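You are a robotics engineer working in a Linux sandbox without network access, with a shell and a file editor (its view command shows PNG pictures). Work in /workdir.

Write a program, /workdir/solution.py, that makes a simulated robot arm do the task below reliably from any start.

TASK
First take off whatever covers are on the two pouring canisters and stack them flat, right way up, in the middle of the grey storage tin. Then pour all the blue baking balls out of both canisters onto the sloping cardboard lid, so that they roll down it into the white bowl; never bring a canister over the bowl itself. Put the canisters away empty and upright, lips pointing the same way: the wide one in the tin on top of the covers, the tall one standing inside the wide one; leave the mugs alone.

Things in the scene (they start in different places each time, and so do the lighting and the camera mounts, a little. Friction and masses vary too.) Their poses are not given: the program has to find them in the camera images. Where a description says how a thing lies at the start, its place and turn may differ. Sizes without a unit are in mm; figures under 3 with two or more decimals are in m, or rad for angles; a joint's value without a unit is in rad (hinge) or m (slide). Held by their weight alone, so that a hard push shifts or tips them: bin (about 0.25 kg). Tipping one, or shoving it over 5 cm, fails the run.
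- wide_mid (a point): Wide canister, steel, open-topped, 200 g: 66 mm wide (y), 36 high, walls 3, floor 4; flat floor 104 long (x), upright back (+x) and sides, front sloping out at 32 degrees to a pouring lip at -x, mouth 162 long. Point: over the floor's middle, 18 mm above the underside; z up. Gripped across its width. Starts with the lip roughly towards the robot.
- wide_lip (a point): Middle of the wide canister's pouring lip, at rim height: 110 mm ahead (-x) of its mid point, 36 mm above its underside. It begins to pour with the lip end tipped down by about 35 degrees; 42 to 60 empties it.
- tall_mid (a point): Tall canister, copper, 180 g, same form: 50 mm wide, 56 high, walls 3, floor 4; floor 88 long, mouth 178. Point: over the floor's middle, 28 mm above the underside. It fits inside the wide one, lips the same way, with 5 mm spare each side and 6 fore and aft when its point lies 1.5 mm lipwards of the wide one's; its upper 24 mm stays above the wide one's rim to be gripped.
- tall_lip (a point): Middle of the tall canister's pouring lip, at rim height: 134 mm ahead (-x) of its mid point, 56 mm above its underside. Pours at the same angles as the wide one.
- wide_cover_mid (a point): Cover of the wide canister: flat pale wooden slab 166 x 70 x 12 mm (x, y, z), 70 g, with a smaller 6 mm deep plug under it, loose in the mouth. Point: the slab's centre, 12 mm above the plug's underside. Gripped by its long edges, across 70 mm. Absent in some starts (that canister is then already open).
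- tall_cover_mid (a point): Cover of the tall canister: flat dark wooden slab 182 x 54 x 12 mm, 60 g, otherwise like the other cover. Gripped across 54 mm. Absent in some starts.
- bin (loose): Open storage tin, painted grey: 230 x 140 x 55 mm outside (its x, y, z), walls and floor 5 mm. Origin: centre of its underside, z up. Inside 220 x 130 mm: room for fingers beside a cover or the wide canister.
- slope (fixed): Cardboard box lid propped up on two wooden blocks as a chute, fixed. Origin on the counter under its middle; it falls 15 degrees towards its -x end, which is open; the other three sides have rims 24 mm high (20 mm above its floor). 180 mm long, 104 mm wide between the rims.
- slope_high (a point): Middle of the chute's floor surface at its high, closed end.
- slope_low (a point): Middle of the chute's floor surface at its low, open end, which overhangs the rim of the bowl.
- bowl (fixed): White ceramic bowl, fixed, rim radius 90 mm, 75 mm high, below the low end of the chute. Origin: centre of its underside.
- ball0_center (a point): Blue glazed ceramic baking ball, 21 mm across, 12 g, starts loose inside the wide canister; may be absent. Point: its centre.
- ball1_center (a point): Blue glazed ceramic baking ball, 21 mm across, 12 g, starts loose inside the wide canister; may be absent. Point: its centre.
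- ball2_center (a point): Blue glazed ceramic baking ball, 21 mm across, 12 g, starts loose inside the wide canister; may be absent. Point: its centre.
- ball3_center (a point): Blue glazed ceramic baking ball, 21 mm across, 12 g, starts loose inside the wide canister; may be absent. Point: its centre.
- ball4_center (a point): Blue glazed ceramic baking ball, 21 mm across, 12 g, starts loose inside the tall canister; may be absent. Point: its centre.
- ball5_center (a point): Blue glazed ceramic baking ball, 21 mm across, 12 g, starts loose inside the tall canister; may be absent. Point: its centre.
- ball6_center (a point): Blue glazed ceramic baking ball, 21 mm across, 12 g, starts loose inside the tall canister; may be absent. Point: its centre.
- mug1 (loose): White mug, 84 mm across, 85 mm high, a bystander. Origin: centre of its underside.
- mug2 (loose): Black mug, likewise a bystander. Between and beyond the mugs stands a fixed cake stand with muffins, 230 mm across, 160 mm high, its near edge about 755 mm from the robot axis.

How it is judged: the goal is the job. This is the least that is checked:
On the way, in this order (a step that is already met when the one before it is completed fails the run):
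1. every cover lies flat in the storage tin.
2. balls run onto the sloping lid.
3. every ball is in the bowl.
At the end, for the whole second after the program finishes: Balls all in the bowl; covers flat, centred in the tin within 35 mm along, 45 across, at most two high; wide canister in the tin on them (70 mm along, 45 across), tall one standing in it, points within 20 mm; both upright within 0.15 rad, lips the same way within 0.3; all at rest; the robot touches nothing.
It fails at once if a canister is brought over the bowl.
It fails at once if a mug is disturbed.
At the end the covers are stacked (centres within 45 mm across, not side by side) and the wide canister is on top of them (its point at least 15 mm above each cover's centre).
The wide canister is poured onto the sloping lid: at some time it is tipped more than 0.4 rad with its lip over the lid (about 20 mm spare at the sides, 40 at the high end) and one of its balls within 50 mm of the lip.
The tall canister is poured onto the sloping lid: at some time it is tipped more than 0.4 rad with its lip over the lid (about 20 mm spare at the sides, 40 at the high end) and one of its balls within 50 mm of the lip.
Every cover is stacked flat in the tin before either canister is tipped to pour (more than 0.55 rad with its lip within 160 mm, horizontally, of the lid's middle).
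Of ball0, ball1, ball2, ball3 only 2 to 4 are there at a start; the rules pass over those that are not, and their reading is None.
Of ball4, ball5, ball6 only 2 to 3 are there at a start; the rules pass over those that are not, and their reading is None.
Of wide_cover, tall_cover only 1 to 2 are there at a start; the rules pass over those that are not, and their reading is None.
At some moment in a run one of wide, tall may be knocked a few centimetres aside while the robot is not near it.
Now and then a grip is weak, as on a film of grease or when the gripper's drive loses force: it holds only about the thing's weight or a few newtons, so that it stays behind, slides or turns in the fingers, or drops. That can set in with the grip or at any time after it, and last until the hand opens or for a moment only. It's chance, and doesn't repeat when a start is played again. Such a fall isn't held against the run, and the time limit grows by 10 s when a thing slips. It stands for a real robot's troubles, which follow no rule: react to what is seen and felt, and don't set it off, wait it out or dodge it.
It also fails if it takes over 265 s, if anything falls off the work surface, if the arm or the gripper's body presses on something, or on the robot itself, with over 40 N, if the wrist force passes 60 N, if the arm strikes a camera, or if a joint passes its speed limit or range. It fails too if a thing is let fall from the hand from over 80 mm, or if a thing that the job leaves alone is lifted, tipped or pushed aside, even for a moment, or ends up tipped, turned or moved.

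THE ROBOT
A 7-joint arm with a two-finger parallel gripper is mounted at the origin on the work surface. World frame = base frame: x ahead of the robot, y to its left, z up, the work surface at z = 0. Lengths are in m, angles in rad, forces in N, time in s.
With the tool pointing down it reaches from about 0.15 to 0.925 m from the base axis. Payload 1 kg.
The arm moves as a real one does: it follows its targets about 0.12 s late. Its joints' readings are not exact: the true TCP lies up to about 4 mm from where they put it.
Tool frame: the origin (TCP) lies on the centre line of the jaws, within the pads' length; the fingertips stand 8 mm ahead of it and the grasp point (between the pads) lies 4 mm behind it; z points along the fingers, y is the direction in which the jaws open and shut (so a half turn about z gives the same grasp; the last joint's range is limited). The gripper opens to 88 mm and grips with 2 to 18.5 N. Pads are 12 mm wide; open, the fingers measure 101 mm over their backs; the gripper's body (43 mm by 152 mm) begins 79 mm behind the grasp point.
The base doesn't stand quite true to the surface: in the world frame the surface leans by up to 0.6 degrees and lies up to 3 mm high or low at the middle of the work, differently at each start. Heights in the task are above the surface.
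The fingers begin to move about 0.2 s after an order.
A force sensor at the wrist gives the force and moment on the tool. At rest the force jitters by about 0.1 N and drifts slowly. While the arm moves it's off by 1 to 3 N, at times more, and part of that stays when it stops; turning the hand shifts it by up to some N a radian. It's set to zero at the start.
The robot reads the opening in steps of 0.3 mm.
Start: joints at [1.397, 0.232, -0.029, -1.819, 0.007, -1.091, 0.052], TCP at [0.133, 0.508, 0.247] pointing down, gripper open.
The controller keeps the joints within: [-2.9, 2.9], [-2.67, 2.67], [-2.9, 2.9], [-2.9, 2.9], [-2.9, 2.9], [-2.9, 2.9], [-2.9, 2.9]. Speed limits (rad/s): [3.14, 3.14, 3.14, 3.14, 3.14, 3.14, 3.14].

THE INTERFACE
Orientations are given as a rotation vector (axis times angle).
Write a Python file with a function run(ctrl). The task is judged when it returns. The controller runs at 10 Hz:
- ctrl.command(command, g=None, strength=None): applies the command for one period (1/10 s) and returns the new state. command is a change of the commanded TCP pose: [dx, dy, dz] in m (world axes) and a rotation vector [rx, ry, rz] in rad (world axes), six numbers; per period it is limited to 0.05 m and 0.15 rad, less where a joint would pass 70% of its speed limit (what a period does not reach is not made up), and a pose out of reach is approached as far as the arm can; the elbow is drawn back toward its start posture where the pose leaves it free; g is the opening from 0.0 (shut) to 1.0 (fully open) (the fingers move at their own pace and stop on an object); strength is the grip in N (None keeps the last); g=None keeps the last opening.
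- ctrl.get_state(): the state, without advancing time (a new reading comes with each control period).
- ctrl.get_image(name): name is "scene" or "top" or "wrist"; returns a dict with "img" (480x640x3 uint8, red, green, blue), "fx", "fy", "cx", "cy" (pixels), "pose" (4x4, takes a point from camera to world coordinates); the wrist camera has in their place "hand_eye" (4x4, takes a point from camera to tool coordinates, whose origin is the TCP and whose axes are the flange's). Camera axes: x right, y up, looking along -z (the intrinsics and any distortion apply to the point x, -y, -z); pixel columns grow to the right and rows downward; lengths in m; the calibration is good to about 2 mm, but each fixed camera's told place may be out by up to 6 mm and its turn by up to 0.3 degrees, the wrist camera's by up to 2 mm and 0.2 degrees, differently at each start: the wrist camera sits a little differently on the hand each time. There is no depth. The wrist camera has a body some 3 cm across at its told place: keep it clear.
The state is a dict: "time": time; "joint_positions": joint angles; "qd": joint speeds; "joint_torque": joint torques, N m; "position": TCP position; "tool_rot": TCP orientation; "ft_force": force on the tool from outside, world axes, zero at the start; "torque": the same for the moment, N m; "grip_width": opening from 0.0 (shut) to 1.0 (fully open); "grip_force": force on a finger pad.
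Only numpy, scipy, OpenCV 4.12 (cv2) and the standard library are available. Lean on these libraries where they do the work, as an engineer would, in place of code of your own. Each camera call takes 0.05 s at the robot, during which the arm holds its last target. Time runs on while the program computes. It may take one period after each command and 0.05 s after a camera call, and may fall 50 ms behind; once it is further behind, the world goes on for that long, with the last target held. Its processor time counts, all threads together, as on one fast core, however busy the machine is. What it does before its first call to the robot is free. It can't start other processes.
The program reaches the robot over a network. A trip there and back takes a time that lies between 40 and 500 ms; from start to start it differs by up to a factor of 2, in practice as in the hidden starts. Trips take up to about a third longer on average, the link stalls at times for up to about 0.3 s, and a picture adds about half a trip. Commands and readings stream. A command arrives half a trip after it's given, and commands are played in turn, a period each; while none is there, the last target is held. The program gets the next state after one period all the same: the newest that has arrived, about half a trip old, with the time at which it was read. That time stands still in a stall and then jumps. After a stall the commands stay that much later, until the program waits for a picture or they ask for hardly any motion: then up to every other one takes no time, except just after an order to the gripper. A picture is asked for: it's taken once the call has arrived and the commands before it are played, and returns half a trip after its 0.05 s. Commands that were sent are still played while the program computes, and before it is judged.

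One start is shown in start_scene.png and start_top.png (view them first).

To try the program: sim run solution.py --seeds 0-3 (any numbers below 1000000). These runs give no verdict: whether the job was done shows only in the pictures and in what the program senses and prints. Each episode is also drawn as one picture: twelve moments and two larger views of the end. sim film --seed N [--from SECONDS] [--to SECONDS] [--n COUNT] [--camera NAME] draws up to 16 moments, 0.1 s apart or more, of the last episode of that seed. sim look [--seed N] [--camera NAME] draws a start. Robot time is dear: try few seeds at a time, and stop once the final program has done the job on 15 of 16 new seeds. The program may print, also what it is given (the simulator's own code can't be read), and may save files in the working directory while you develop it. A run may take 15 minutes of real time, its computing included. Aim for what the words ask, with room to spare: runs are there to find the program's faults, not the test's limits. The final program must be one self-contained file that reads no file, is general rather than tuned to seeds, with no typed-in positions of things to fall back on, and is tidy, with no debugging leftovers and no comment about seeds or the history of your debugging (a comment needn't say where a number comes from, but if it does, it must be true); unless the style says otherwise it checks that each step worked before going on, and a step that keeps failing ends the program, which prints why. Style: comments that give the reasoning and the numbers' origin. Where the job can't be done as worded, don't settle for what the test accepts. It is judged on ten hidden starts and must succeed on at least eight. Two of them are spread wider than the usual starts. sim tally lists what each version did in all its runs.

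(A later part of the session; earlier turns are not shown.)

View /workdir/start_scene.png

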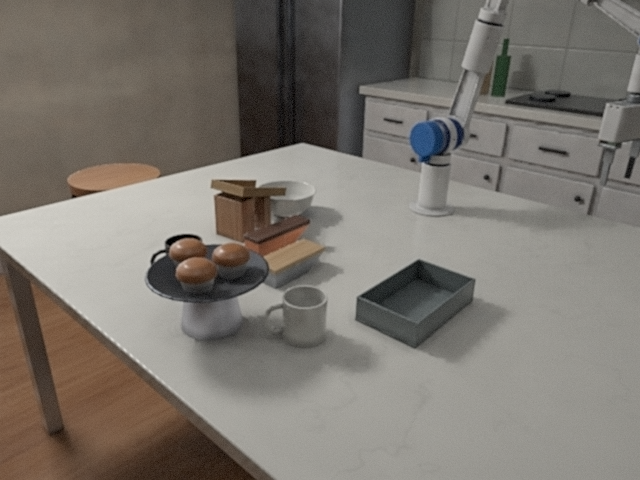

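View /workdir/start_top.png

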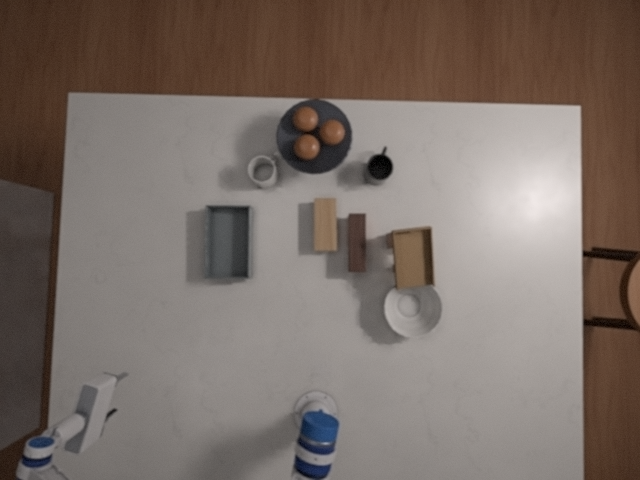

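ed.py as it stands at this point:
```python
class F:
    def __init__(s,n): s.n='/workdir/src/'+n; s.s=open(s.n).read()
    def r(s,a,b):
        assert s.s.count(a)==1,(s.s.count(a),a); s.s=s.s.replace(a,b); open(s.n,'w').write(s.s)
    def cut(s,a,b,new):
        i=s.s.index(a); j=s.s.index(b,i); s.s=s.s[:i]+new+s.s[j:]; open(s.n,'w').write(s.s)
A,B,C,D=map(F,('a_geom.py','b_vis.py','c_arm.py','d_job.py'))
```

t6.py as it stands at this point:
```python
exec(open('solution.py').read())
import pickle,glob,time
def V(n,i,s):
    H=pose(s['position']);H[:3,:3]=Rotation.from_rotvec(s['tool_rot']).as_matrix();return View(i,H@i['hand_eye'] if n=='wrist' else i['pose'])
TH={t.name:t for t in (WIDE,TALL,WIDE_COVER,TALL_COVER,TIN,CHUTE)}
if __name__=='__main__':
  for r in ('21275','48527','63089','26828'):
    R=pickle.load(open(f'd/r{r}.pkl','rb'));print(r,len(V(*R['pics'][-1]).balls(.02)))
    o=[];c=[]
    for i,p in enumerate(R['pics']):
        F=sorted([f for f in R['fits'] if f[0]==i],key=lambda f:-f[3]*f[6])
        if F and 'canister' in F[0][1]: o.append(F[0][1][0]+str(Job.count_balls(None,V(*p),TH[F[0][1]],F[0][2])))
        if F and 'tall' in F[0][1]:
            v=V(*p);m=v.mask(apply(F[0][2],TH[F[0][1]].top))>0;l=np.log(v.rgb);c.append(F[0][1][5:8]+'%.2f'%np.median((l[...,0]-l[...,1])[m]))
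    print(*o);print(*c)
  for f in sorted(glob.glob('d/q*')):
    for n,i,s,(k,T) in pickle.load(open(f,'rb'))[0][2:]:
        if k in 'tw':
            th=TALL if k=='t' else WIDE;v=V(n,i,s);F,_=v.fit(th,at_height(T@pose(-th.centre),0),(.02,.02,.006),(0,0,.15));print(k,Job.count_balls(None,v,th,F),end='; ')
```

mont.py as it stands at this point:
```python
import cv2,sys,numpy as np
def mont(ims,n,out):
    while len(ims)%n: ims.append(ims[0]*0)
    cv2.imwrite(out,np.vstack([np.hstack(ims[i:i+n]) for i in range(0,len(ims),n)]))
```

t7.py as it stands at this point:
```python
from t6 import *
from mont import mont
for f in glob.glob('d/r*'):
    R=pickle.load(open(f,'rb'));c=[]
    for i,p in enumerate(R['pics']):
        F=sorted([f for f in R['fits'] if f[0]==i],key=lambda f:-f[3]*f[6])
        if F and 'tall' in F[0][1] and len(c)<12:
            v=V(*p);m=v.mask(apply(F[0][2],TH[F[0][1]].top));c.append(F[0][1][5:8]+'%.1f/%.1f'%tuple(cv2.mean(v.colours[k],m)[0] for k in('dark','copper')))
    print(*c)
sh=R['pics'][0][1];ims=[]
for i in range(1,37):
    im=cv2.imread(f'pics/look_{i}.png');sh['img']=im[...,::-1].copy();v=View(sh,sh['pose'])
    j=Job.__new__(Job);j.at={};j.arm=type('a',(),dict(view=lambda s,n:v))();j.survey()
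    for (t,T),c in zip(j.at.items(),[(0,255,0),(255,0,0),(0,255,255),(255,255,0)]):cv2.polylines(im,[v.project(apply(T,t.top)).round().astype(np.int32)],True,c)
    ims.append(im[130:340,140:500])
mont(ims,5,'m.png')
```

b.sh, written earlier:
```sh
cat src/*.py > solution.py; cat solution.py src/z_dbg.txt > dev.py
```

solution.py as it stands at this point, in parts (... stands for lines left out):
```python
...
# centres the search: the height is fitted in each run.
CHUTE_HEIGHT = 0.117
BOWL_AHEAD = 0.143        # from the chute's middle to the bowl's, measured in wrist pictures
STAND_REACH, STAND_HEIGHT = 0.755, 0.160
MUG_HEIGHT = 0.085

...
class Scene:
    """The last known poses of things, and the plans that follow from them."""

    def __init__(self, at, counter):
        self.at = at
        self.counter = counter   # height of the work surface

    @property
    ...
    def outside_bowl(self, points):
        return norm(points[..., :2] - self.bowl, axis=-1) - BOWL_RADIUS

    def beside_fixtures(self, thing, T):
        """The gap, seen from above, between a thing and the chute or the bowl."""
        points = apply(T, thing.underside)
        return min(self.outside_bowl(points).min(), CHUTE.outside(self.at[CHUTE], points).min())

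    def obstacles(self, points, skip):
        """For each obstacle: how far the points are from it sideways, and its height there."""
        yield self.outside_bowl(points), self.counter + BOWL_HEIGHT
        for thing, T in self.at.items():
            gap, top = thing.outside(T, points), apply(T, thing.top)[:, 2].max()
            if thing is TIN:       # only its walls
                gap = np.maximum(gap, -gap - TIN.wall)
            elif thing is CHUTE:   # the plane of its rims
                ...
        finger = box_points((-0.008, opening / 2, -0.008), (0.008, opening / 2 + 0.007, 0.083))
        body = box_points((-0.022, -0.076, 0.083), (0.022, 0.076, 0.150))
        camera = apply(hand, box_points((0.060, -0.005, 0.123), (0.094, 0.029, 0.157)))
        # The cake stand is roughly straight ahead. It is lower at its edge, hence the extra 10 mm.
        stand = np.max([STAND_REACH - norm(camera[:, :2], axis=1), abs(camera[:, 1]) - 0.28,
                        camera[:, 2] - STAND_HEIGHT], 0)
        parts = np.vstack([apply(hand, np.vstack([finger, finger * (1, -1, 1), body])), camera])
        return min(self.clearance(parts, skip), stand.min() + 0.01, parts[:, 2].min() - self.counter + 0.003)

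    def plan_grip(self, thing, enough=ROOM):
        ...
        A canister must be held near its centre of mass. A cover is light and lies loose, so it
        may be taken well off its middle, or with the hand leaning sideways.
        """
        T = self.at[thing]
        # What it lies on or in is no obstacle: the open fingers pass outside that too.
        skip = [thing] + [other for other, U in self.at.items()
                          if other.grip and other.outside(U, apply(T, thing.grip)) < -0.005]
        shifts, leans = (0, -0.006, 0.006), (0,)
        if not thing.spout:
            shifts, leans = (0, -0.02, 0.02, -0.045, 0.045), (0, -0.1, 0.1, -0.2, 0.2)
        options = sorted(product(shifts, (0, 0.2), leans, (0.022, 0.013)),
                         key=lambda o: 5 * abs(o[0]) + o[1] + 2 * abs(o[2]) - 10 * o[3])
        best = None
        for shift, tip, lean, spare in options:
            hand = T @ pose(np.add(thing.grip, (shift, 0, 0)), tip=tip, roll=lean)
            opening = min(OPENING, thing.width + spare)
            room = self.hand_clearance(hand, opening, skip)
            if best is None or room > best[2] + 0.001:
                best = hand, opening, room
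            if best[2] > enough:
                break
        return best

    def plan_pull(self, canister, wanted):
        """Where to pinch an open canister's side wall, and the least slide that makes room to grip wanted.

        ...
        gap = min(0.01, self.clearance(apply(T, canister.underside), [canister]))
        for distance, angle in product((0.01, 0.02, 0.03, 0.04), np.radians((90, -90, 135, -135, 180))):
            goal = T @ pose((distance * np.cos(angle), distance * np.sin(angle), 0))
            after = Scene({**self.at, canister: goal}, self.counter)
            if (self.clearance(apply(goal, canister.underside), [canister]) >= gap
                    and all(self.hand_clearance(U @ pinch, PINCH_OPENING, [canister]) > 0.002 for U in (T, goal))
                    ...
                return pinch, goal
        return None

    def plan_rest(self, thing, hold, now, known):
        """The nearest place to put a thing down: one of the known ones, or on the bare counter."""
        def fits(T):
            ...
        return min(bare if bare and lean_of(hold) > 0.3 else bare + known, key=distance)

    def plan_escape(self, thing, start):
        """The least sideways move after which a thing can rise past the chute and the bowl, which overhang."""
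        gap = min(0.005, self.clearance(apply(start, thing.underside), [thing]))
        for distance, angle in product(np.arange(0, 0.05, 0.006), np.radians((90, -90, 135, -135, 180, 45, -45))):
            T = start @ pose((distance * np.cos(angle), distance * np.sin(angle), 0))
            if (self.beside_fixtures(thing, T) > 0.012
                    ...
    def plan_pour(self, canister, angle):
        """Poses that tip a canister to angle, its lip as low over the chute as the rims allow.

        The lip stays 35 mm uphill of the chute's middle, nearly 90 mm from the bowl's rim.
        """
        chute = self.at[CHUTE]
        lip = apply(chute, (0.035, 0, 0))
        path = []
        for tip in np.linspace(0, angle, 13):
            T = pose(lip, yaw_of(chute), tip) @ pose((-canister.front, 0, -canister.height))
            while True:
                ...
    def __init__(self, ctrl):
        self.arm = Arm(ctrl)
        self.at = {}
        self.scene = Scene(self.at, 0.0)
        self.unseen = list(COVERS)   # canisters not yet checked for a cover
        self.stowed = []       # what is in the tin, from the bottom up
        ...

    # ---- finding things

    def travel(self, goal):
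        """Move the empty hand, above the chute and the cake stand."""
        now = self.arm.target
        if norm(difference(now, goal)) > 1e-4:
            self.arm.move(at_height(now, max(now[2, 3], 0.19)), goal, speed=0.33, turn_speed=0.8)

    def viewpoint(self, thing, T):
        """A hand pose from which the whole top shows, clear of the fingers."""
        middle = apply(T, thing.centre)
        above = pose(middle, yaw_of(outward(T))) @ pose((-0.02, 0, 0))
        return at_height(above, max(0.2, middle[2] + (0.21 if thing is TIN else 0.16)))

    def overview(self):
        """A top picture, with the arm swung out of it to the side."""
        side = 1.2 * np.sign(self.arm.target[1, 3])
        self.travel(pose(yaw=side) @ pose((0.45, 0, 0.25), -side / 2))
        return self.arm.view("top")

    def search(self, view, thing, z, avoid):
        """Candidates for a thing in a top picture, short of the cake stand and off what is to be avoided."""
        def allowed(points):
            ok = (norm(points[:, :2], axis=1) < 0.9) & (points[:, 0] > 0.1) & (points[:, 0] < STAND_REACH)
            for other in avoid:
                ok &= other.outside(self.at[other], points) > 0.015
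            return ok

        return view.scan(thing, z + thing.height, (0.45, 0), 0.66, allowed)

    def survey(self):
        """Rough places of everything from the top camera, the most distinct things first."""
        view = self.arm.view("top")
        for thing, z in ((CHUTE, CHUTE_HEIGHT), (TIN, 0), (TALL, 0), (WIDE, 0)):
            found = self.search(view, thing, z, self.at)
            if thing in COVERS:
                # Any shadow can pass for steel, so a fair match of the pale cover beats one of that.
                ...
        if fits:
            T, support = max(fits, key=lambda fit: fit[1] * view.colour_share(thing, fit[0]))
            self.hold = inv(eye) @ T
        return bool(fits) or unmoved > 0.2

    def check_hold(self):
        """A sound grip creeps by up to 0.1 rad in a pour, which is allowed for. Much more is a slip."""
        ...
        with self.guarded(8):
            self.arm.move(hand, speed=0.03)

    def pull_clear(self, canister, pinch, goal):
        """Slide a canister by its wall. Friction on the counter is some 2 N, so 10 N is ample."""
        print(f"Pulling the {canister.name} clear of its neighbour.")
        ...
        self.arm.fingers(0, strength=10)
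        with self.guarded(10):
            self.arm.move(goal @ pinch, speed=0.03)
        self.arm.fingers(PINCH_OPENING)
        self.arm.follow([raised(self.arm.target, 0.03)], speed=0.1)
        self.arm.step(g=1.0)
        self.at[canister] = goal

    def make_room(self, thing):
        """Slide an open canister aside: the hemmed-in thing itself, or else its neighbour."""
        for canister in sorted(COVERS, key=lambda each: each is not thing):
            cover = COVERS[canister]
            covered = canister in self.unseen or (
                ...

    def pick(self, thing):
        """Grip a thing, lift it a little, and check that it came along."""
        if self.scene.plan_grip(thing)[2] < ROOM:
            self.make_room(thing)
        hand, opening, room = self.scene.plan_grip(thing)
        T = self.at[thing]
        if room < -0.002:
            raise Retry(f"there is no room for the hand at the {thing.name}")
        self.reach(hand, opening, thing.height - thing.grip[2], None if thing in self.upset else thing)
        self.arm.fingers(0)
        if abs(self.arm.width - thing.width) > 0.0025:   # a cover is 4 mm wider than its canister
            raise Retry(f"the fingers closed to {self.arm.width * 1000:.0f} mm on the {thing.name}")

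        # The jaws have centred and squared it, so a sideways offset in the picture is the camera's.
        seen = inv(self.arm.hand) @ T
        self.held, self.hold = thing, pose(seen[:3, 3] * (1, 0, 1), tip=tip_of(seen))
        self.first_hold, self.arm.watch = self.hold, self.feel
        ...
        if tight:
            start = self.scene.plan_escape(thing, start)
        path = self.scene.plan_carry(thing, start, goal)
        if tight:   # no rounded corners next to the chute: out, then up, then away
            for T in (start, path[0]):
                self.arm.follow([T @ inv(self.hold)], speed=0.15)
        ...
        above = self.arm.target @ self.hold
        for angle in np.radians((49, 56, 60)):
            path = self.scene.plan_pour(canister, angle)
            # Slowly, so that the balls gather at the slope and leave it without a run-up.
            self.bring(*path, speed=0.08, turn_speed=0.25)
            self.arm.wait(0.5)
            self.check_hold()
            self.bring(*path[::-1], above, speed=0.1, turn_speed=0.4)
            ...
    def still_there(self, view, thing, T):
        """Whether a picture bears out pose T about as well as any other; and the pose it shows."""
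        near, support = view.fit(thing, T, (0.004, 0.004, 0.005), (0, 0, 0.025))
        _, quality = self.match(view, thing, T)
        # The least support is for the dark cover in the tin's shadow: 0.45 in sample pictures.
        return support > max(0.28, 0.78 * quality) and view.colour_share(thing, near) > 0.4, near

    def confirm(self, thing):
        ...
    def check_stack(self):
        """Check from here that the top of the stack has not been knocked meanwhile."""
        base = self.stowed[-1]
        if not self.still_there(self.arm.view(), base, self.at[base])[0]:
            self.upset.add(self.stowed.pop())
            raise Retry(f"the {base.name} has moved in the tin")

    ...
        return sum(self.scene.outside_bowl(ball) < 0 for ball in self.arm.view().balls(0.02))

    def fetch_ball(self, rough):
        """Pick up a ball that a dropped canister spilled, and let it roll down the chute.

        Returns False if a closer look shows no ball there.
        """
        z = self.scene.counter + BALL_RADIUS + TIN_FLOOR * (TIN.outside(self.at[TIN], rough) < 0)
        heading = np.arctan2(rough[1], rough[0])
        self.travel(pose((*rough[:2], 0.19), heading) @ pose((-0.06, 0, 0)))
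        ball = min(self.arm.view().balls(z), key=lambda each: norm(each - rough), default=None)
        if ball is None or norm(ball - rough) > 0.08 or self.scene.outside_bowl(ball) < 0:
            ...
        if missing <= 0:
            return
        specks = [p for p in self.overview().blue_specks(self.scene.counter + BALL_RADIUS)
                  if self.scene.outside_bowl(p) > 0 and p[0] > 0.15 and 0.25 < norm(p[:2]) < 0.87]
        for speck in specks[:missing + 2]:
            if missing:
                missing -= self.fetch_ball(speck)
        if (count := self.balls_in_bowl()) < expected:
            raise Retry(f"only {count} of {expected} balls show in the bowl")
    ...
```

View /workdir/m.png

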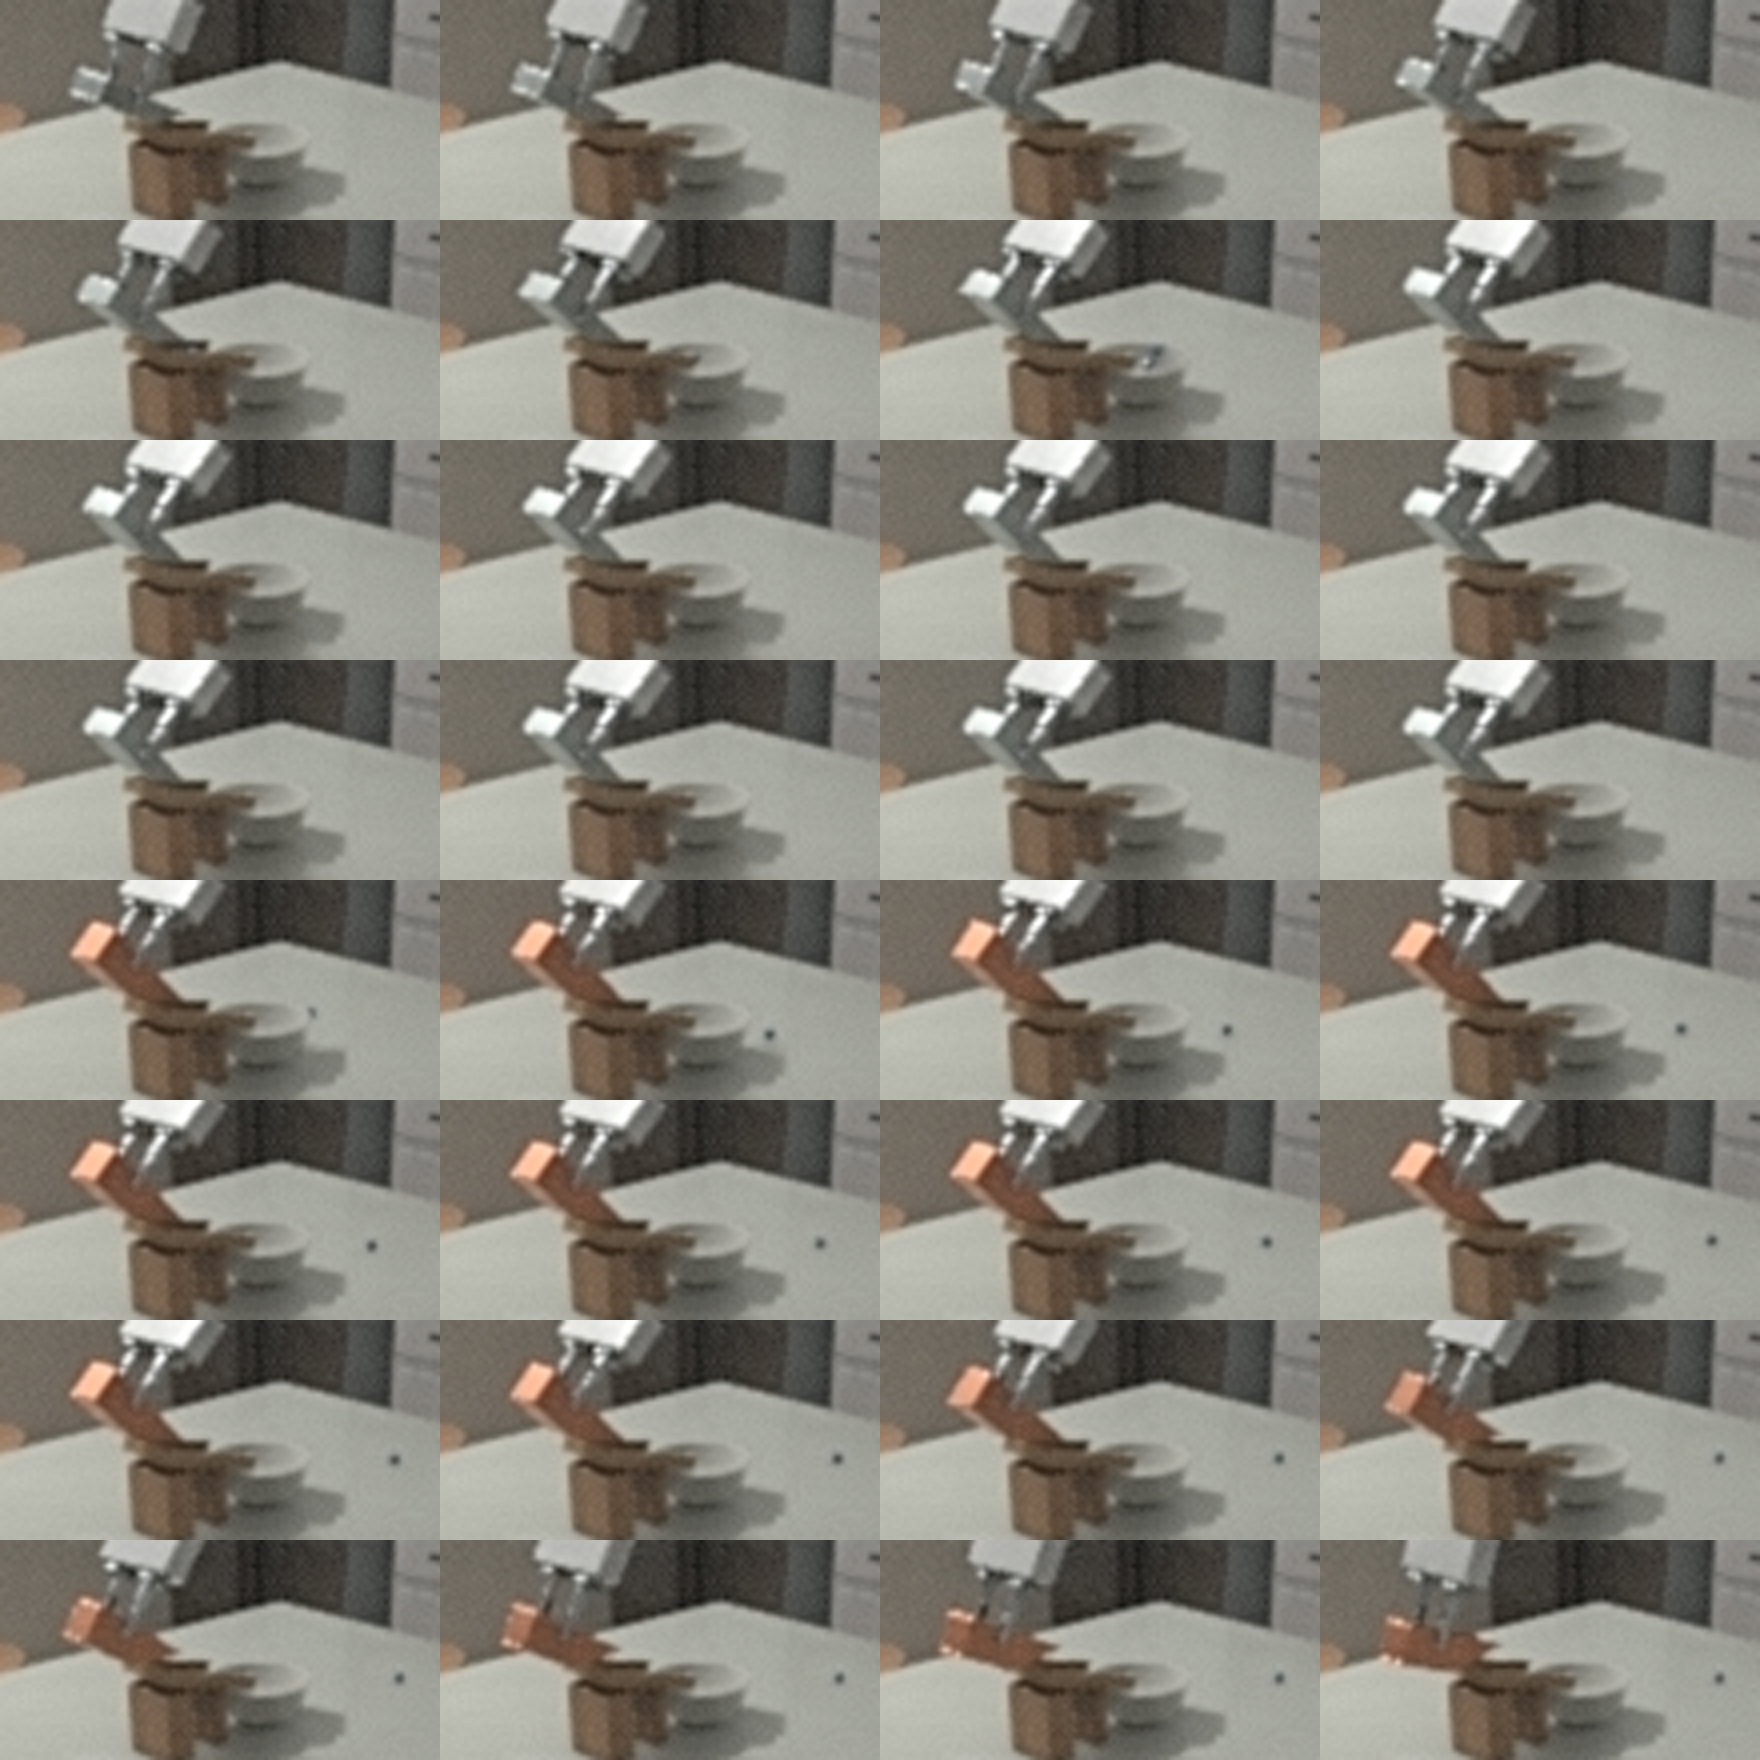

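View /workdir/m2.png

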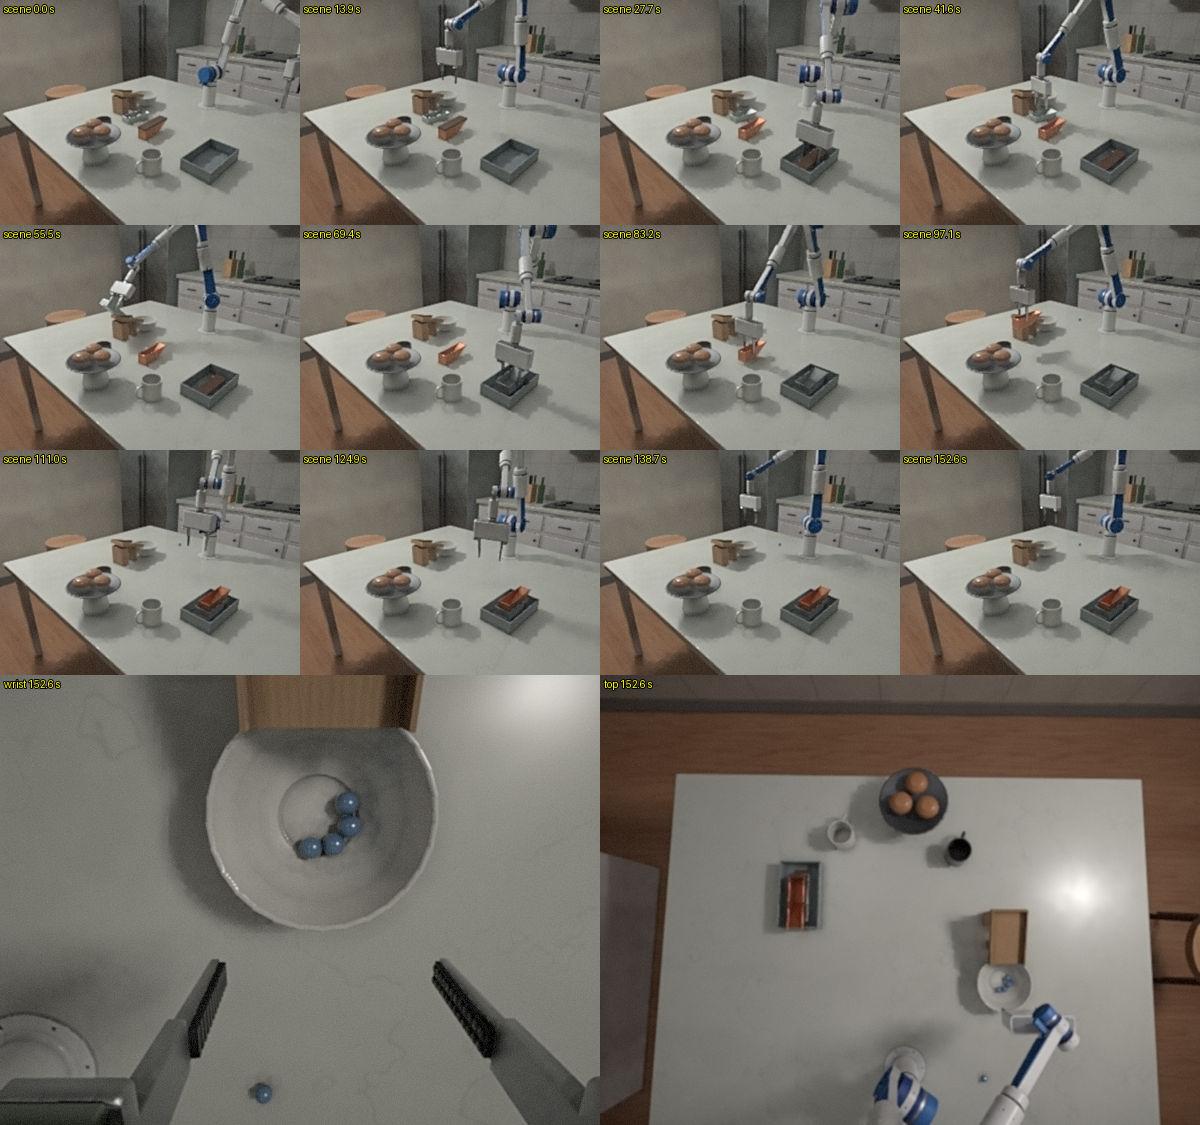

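```bash
cd /workdir; python3 - <<'E'
from ed import *
A.r("STAND_REACH, STAND_HEIGHT = 0.755, 0.160","STAND_REACH, STAND_RADIUS, STAND_HEIGHT = 0.755, 0.115, 0.160\nPLATE_HEIGHT = 0.115      # the stand without its muffins, judged from pictures")
B.r('''                "blue":''','''                "slate": (1 - warm) * ramp(g, -0.40, -0.70),
                "blue":''')
B.r('''    def scan''','''    def cake_stand(self):
        """The middle of the stand's plate: a dark ring round the muffins, about as far out as told."""
        cell = 0.004
        x, y = np.meshgrid(np.arange(0.55, 1.1, cell), np.arange(-0.55, 0.55, cell))
        pixels = self.project(np.dstack([x, y, np.full_like(x, PLATE_HEIGHT)])).astype(np.float32)
        slate = cv2.remap(self.colours["slate"], pixels, None, cv2.INTER_LINEAR)
        beyond = cell * np.hypot(*np.mgrid[-35:36, -35:36]) - STAND_RADIUS
        ring = 1.0 * (abs(beyond + 0.01) < 0.01) - 0.6 * (abs(beyond - 0.01) < 0.01)
        score = cv2.filter2D(slate, -1, ring) * (abs(np.hypot(x, y) - STAND_REACH - STAND_RADIUS) < 0.08)
        return np.array([x.flat[score.argmax()], y.flat[score.argmax()]])

    def scan''')
D.r('''    def __init__(self, at, counter):
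        self.at = at
''','''    def __init__(self, at, stand, counter):
        self.at = at
        self.stand = stand       # x, y of the cake stand
''')
D.r("Scene({**self.at, canister: goal}, self.counter)","Scene({**self.at, canister: goal}, self.stand, self.counter)")
D.r("Scene(self.at, 0.0)","Scene(self.at, None, 0.0)")
D.r('''        view = self.arm.view("top")
        for thing''','''        view = self.arm.view("top")
        self.scene.stand = view.cake_stand()
        for thing''')
D.cut("    def beside_fixtures","    def obstacles",'''    def outside_stand(self, points):
        return norm(points[..., :2] - self.stand, axis=-1) - STAND_RADIUS - 0.008   # the top camera's error

    def beside_fixtures(self, thing, T):
        """The gap, seen from above, between a thing and the chute, the bowl or the cake stand."""
        points = apply(T, thing.underside)
        return np.min([self.outside_bowl(points), self.outside_stand(points), CHUTE.outside(self.at[CHUTE], points)])

    def under_stand(self, thing):
        return self.outside_stand(apply(self.at[thing], thing.underside)).min() < 0.008

''')
D.r('''self.counter + BOWL_HEIGHT
''','''self.counter + BOWL_HEIGHT
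        yield self.outside_stand(points), PLATE_HEIGHT + 0.01
        yield self.outside_stand(points) + 0.018, self.counter + STAND_HEIGHT   # the muffins sit further in
''')
D.cut("        # The cake stand is roughly","        parts =","")
D.r(" stand.min() + 0.01,","")
D.r("shifts, leans = (0, -0.006, 0.006), (0,)","shifts, tips, leans = (0, -0.006, 0.006), (0, 0.2), (0,)")
D.r("shifts, leans = (0, -0.02, 0.02, -0.045, 0.045), (0,","shifts, tips, leans = (0, -0.02, 0.02, -0.045, 0.045), (0, 0.2, 0.4), (0,")
D.r("product(shifts, (0, 0.2), leans","product(shifts, tips, leans")
D.r('''            if best is None or''','''            # The fingers must not close on the tin's wall as well.
            lane = np.linspace((0, thing.width / 2, -0.008), (0, opening / 2 + 0.007, -0.008), 12)
            if self.clearance(apply(hand, np.vstack([lane, lane * (1, -1, 1)])), skip) < 0:
                room = min(room, -0.005)
            if best is None or''')
D.cut("    def plan_pull","    def plan_rest",'''    def plan_pinch(self, canister, goal, depth):
        """A grip on an open canister's side wall that has room here and at goal, or None."""
        def room(pinch):
            return min(self.hand_clearance(T @ pinch, PINCH_OPENING, [canister]) for T in (self.at[canister], goal))

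        y, z = (canister.width - canister.wall) / 2, canister.height + 0.008 - depth
        for shift, tip in ((0, 0), (0, 0.3), (-0.03, 0.3), (-0.04, 0.55)):
            pinch = max((pose((canister.grip[0] + shift, side * y, z), tip=tip) for side in (-1, 1)), key=room)
            if room(pinch) > 0.003:
                return pinch
        return None

    def plan_pull(self, canister, wanted):
        """A pinch, and the least slide of an open canister that makes room to grip wanted; or None.

        The fingertips go 9 mm below the rim, which is above the balls. The slide is never
        towards the back, where the mugs are, and only straight ahead may it be long.
        """
        T = self.at[canister]
        if T[2, 3] > self.counter + 0.015 or lean_of(T) > 0.1:
            return None
        gap = min(0.01, self.clearance(apply(T, canister.underside), [canister]))
        slides = [*product((0.01, 0.02, 0.03, 0.04), np.radians((180, 90, -90, 135, -135))),
                  *product((0.06, 0.08, 0.10, 0.12), [np.pi])]
        for distance, angle in slides:
            goal = T @ pose((distance * np.cos(angle), distance * np.sin(angle), 0))
            after = Scene({**self.at, canister: goal}, self.stand, self.counter)
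            if (self.clearance(apply(goal, canister.underside), [canister]) >= max(gap, 0)
                    and not after.under_stand(canister)
                    and after.plan_grip(wanted, ROOM + 0.004)[2] > ROOM + 0.004
                    and (pinch := self.plan_pinch(canister, goal, 0.009)) is not None):
                return pinch, goal
        return None

''')
D.r("rise past the chute and the bowl, which overhang","rise past the fixtures, which all overhang")
D.r("product(np.arange(0, 0.05, 0.006), np.radians((90, -90, 135, -135, 180, 45, -45)))","product(np.arange(0, 0.11, 0.006), np.radians((180, 90, -90, 135, -135)))")
D.r("next to the chute: out","next to a fixture: out")
D.r("35 mm uphill of the chute's middle, nearly 90 mm from the bowl's rim.","10 mm uphill of the chute's middle: 60 mm short of the bowl's rim, and no\n        higher, since a ball that gathers more speed can run up the bowl's far side and out.")
D.r("(0.035, 0, 0))\n        path = []\n        for tip in np.linspace(0, angle, 13):","(0.010, 0, 0))\n        path = []\n        for tip in np.linspace(0, angle, 1 + round(angle / 0.06)):")
D.cut("            # Slowly, so that the balls gather","            self.arm.wait(0.5)",'''            # The balls set off just past 32 degrees, when the front is level. Creeping through
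            # that at 3 degrees a second lets them reach the lip at only about 0.25 m/s.
            self.arm.follow([T @ inv(self.hold) for T in path if tip_of(T) < 0.56], 0.08, 0.25)
            self.arm.follow([T @ inv(self.hold) for T in path if 0.56 <= tip_of(T) < 0.8], 0.08, 0.05)
            self.bring(*(T for T in path if tip_of(T) >= 0.8), speed=0.08, turn_speed=0.1)
''')
D.cut("    def travel","    def search",'''    def travel(self, goal):
        """Move the empty hand: above the chute and the cake stand, and round the robot's base."""
        now = self.arm.target
        if close(now, goal, 1e-4, 1e-4):
            return
        start = at_height(now, max(now[2, 3], 0.19))
        path = [advanced(start, share * difference(start, goal)) for share in np.linspace(0, 1, 15)]
        for T in path[1:-1]:
            T[:2, 3] *= max(1, 0.25 / norm(T[:2, 3]))
        self.arm.move(*path, speed=0.33, turn_speed=0.8)

    def viewpoint(self, thing, T):
        """A hand pose from which the whole top shows, clear of the fingers.

        It looks from straight above, or as far from the robot's side as it takes to see under the cake stand.
        """
        middle, corners = apply(T, thing.centre), apply(T, thing.top)
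        height = max(0.2, middle[2] + (0.21 if thing is TIN else 0.16))
        for tip in np.arange(0, 0.7, 0.04):
            hand = pose(middle, yaw_of(outward(T)), tip) @ pose((-0.02, 0, (height - middle[2]) / np.cos(tip)))
            rays = apply(hand, (0.077, 0, 0.14)) - corners
            at_plate = corners + rays * np.maximum(0, PLATE_HEIGHT - corners[:, 2:]) / rays[:, 2:]
            if not thing.grip or self.scene.outside_stand(at_plate).min() > 0:
                break
        return hand

    def overview(self):
        """A top picture, with the arm swung out of it on the side away from the chute."""
        side = -1.2 * np.sign(self.at[CHUTE][1, 3])
        self.travel(pose(yaw=side) @ pose((0.45, 0, 0.25), -side / 2))
        return self.arm.view("top")

''')
D.cut("    def pull_clear","        self.arm.fingers(PINCH_OPENING)",'''    def pull_clear(self, canister, pinch, *path):
        """Shift a canister by its wall. It weighs about 2 N, so 10 N means that it is stuck."""
        print(f"Pulling the {canister.name} clear.")
        self.reach(self.at[canister] @ pinch, PINCH_OPENING, canister.height - pinch[2, 3])
        self.arm.fingers(0)
        with suppress(Bump), self.guarded(10):
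            self.arm.move(*(T @ pinch for T in path), speed=0.03, turn_speed=0.25)
''')
D.r('''        self.arm.follow([raised(self.arm.target, 0.03)], speed=0.1)
        self.arm.step(g=1.0)
        self.at[canister] = goal''','''        self.arm.follow([raised(self.arm.target, 0.05)], speed=0.1)
        self.arm.step(g=1.0)
        self.at[canister] = path[-1]''')
D.r('''        for canister in sorted(COVERS, key''','''        T = self.at[thing]
        if thing in self.emptied and TIN.outside(self.at[TIN], T[:3, 3]) < 0:
            # Against the tin's wall, and perhaps off the covers' edge: lift it back over them.
            # With no balls inside, the pinch can be deep enough for that.
            goal = raised(self.home(thing), 0.004)
            if thing is WIDE and (pinch := self.scene.plan_pinch(thing, goal, 0.018)) is not None:
                lifted = at_height(level(T @ pinch), (goal @ pinch)[2, 3]) @ pose(-pinch[:3, 3])
                self.pull_clear(thing, pinch, advanced(lifted, 0.3 * difference(lifted, goal)), goal)
                self.locate({thing: self.home(thing)})
            return
        for canister in sorted(COVERS, key''')
D.r("if self.scene.plan_grip(thing)[2] < ROOM:","if self.scene.plan_grip(thing)[2] < ROOM or (thing.spout and self.scene.under_stand(thing)):")
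D.r("unmoved > 0.2\n","unmoved > 0.15\n")
D.r("        _, quality = self.match(view, thing, T)","        anywhere, quality = self.match(view, thing, T)")
D.r("        return support > max(0.28, 0.78 * quality) and view.colour_share(thing, near) > 0.4, near","""        if support > max(0.28, 0.78 * quality) and view.colour_share(thing, near) > 0.4:
            return True, near
        return False, anywhere if quality > FIT_QUALITY else T""")
D.r('''        if not self.still_there(self.arm.view(), base, self.at[base])[0]:
''','''        there, seen = self.still_there(self.arm.view(), base, self.at[base])
        if not there:
            self.at[base] = seen
''')
D.r("self.travel(pose((*rough[:2], 0.19), heading) @ pose((-0.06, 0, 0)))","self.travel(pose(yaw=heading) @ pose((max(0.25, norm(rough[:2]) - 0.06), 0, 0.19)))")
D.r("p[0] > 0.15 and 0.25 < norm(p[:2]) < 0.87]\n        for speck in specks[:missing + 2]:\n            if missing:\n","""0.17 < norm(p[:2]) < 0.87
                  # The robot has blue parts too: behind its base, and on the side where it waits.
                  and p[0] > (-0.6 * abs(p[1]) if p[1] * self.scene.bowl[1] > 0 else 0.15)]
        for speck in specks[:missing + 2]:
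            if missing:
                self.travel(pose((*self.scene.bowl, 0.2)))
""")
D.r("Pick up a ball that a dropped canister spilled,","Pick up a stray ball,")
E
sh b.sh; cat > t7.py <<'E'
from t6 import *
from mont import mont
ims=[]
for f in glob.glob('d/r*'):
    sh=pickle.load(open(f,'rb'))['pics'][0][1];v=View(sh,sh['pose']);c=v.cake_stand();print(c.round(3),round(norm(c)-.115,3),end='; ');im=sh['img'][...,::-1].copy();a=np.linspace(0,6.28,24)
    for q in v.project(np.c_[c[0]+.115*np.cos(a),c[1]+.115*np.sin(a),0*a+.115]):im[round(q[1]),round(q[0])]=(0,255,0)
    ims.append(cv2.resize(im[80:210,250:390],None,fx=2,fy=2))
mont(ims,7,'m.png')
E
python3 t7.py; sim run dev.py --seeds 105,106,108 | grep -v "recheck"
```

View /workdir/m.png

```text
[0.846 0.03 ] 0.732; [0.87  0.046] 0.756; [ 0.866 -0.01 ] 0.751; [0.902 0.03 ] 0.787; [0.906 0.01 ] 0.791; [ 0.902 -0.01 ] 0.787; [0.854 0.002] 0.739; [ 0.862 -0.038] 0.748; [ 0.85  -0.006] 0.735; [0.854 0.002] 0.739; [0.882 0.006] 0.767; [ 0.894 -0.002] 0.779; [0.886 0.018] 0.771; [ 0.862 -0.006] 0.747; [0.85 0.03] 0.736; [ 0.894 -0.026] 0.779; [ 0.906 -0.002] 0.791; [0.886 0.01 ] 0.771; [ 0.878 -0.03 ] 0.764; seed 105: ran (127.29 s, 14.81 s of it while the program computed)
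  peaks (forces smoothed over 0.04 s; joint_speed as a share of its limit): {'wrist_N': 5.5, 'joint_speed': 0.34}
  printed:
    29.5 touch tall cover -0.5
    32.4 still tall cover 0.64 0.64 [-2.  -0.9 -3.  13.6]
    46.7 low unmoved 0.31
    74.8 touch wide canister 1.3
    77.5 still wide canister 0.85 0.85 [-0.7 -1.3 -0.5  3. ]
    108.6 still wide canister 0.76 0.76 [ 2.  -1.4  1.2 -0.3]
    115.5 touch tall canister -1.2
    118.4 still tall canister 0.84 0.84 [-1.7 -1.7 -0.3  3.6]
    125.5 still tall canister 0.84 0.84 [ 0.3 -1.5  0.2  4.3]
    125.5 Done: 5 balls in the bowl; in the tin: tall cover, wide canister, tall canister
    125.5 rec 60579
seed 106: ran (184.83 s, 24.02 s of it while the program computed)
  peaks (forces smoothed over 0.04 s; joint_speed as a share of its limit): {'wrist_N': 7.83, 'joint_speed': 0.5}
  printed:
    27.7 touch tall cover -2.5
    30.8 still tall cover 0.63 0.63 [-0.9  0.7 -2.9  5. ]
    48.9 touch wide cover -0.8
    51.7 still wide cover 0.74 0.74 [0.2 0.8 2.  1.7]
    56.5 Pulling the wide canister clear.
    68.1 room wide canister 0.0101 [-0.006 -0.002  0.     0.     0.     0.   ]
    73.5 Trouble: the grip on the wide canister is weak.
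    78.9 room wide canister 0.0101 [-0.006 -0.002  0.     0.     0.     0.   ]
    105.4 sight wide canister 0.33 0.4 [-0.5 -0.   1.9] -0.07
    105.4 low unmoved 0.33
    113.3 still wide cover 0.68 0.68 [-1.3 -0.5 -1.2 -6.9]
    119.4 touch wide canister 3.0
    122.1 still wide canister 0.88 0.88 [-1.4  1.1  0.2  5.7]
    130.4 Trouble: the grip on the tall canister is weak.
    166.0 still wide canister 0.77 0.77 [-1.5  1.7 -0.2 -2. ]
    173.1 touch tall canister -0.6
    176.0 still tall canister 0.84 0.84 [-0.6  0.7 -0.7  5.9]
    182.9 still tall canister 0.85 0.85 [ 0.1  0.9 -1.1  7.1]
    182.9 Done: 5 balls in the bowl; in the tin: tall cover, wide cover, wide canister, tall canister
    182.9 rec 39309
seed 108: ran (168.41 s, 25.03 s of it while the program computed)
  peaks (forces smoothed over 0.04 s; joint_speed as a share of its limit): {'wrist_N': 6.25, 'joint_speed': 0.35}
  printed:
    27.9 touch tall cover 1.9
    30.9 still tall cover 0.66 0.66 [-2.6  0.1 -3.5  1.1]
    41.1 low unmoved 0.32
    56.3 low unmoved 0.32
    69.9 touch wide canister -1.2
    72.7 still wide canister 0.19 0.83 [ 2.7  4.4  1.5 24.9]
    72.7 Trouble: the wide canister does not sit right in the tin.
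    83.1 Pulling the wide canister clear.
    109.0 still tall cover 0.71 0.69 [4.2 3.6 0.9 7.8]
    115.5 touch wide canister 0.7
    118.2 still wide canister 0.85 0.85 [-0.1  0.1  0.5 -2.7]
    149.5 still wide canister 0.75 0.75 [ 2.1 -1.   4.  -0.1]
    156.6 touch tall canister -1.2
    159.4 still tall canister 0.81 0.81 [-1.4 -0.4  0.   2.1]
    166.6 still tall canister 0.8 0.8 [-0.3 -0.5 -0.3  2.7]
    166.6 Done: 5 balls in the bowl; in the tin: tall cover, wide canister, tall canister
    166.6 rec 15137
seed 105 drawn, picture: /workdir/pics/film_57_105.png
seed 106 drawn, picture: /workdir/pics/film_57_106.png
seed 108 drawn, picture: /workdir/pics/film_57_108.png
3 run
```

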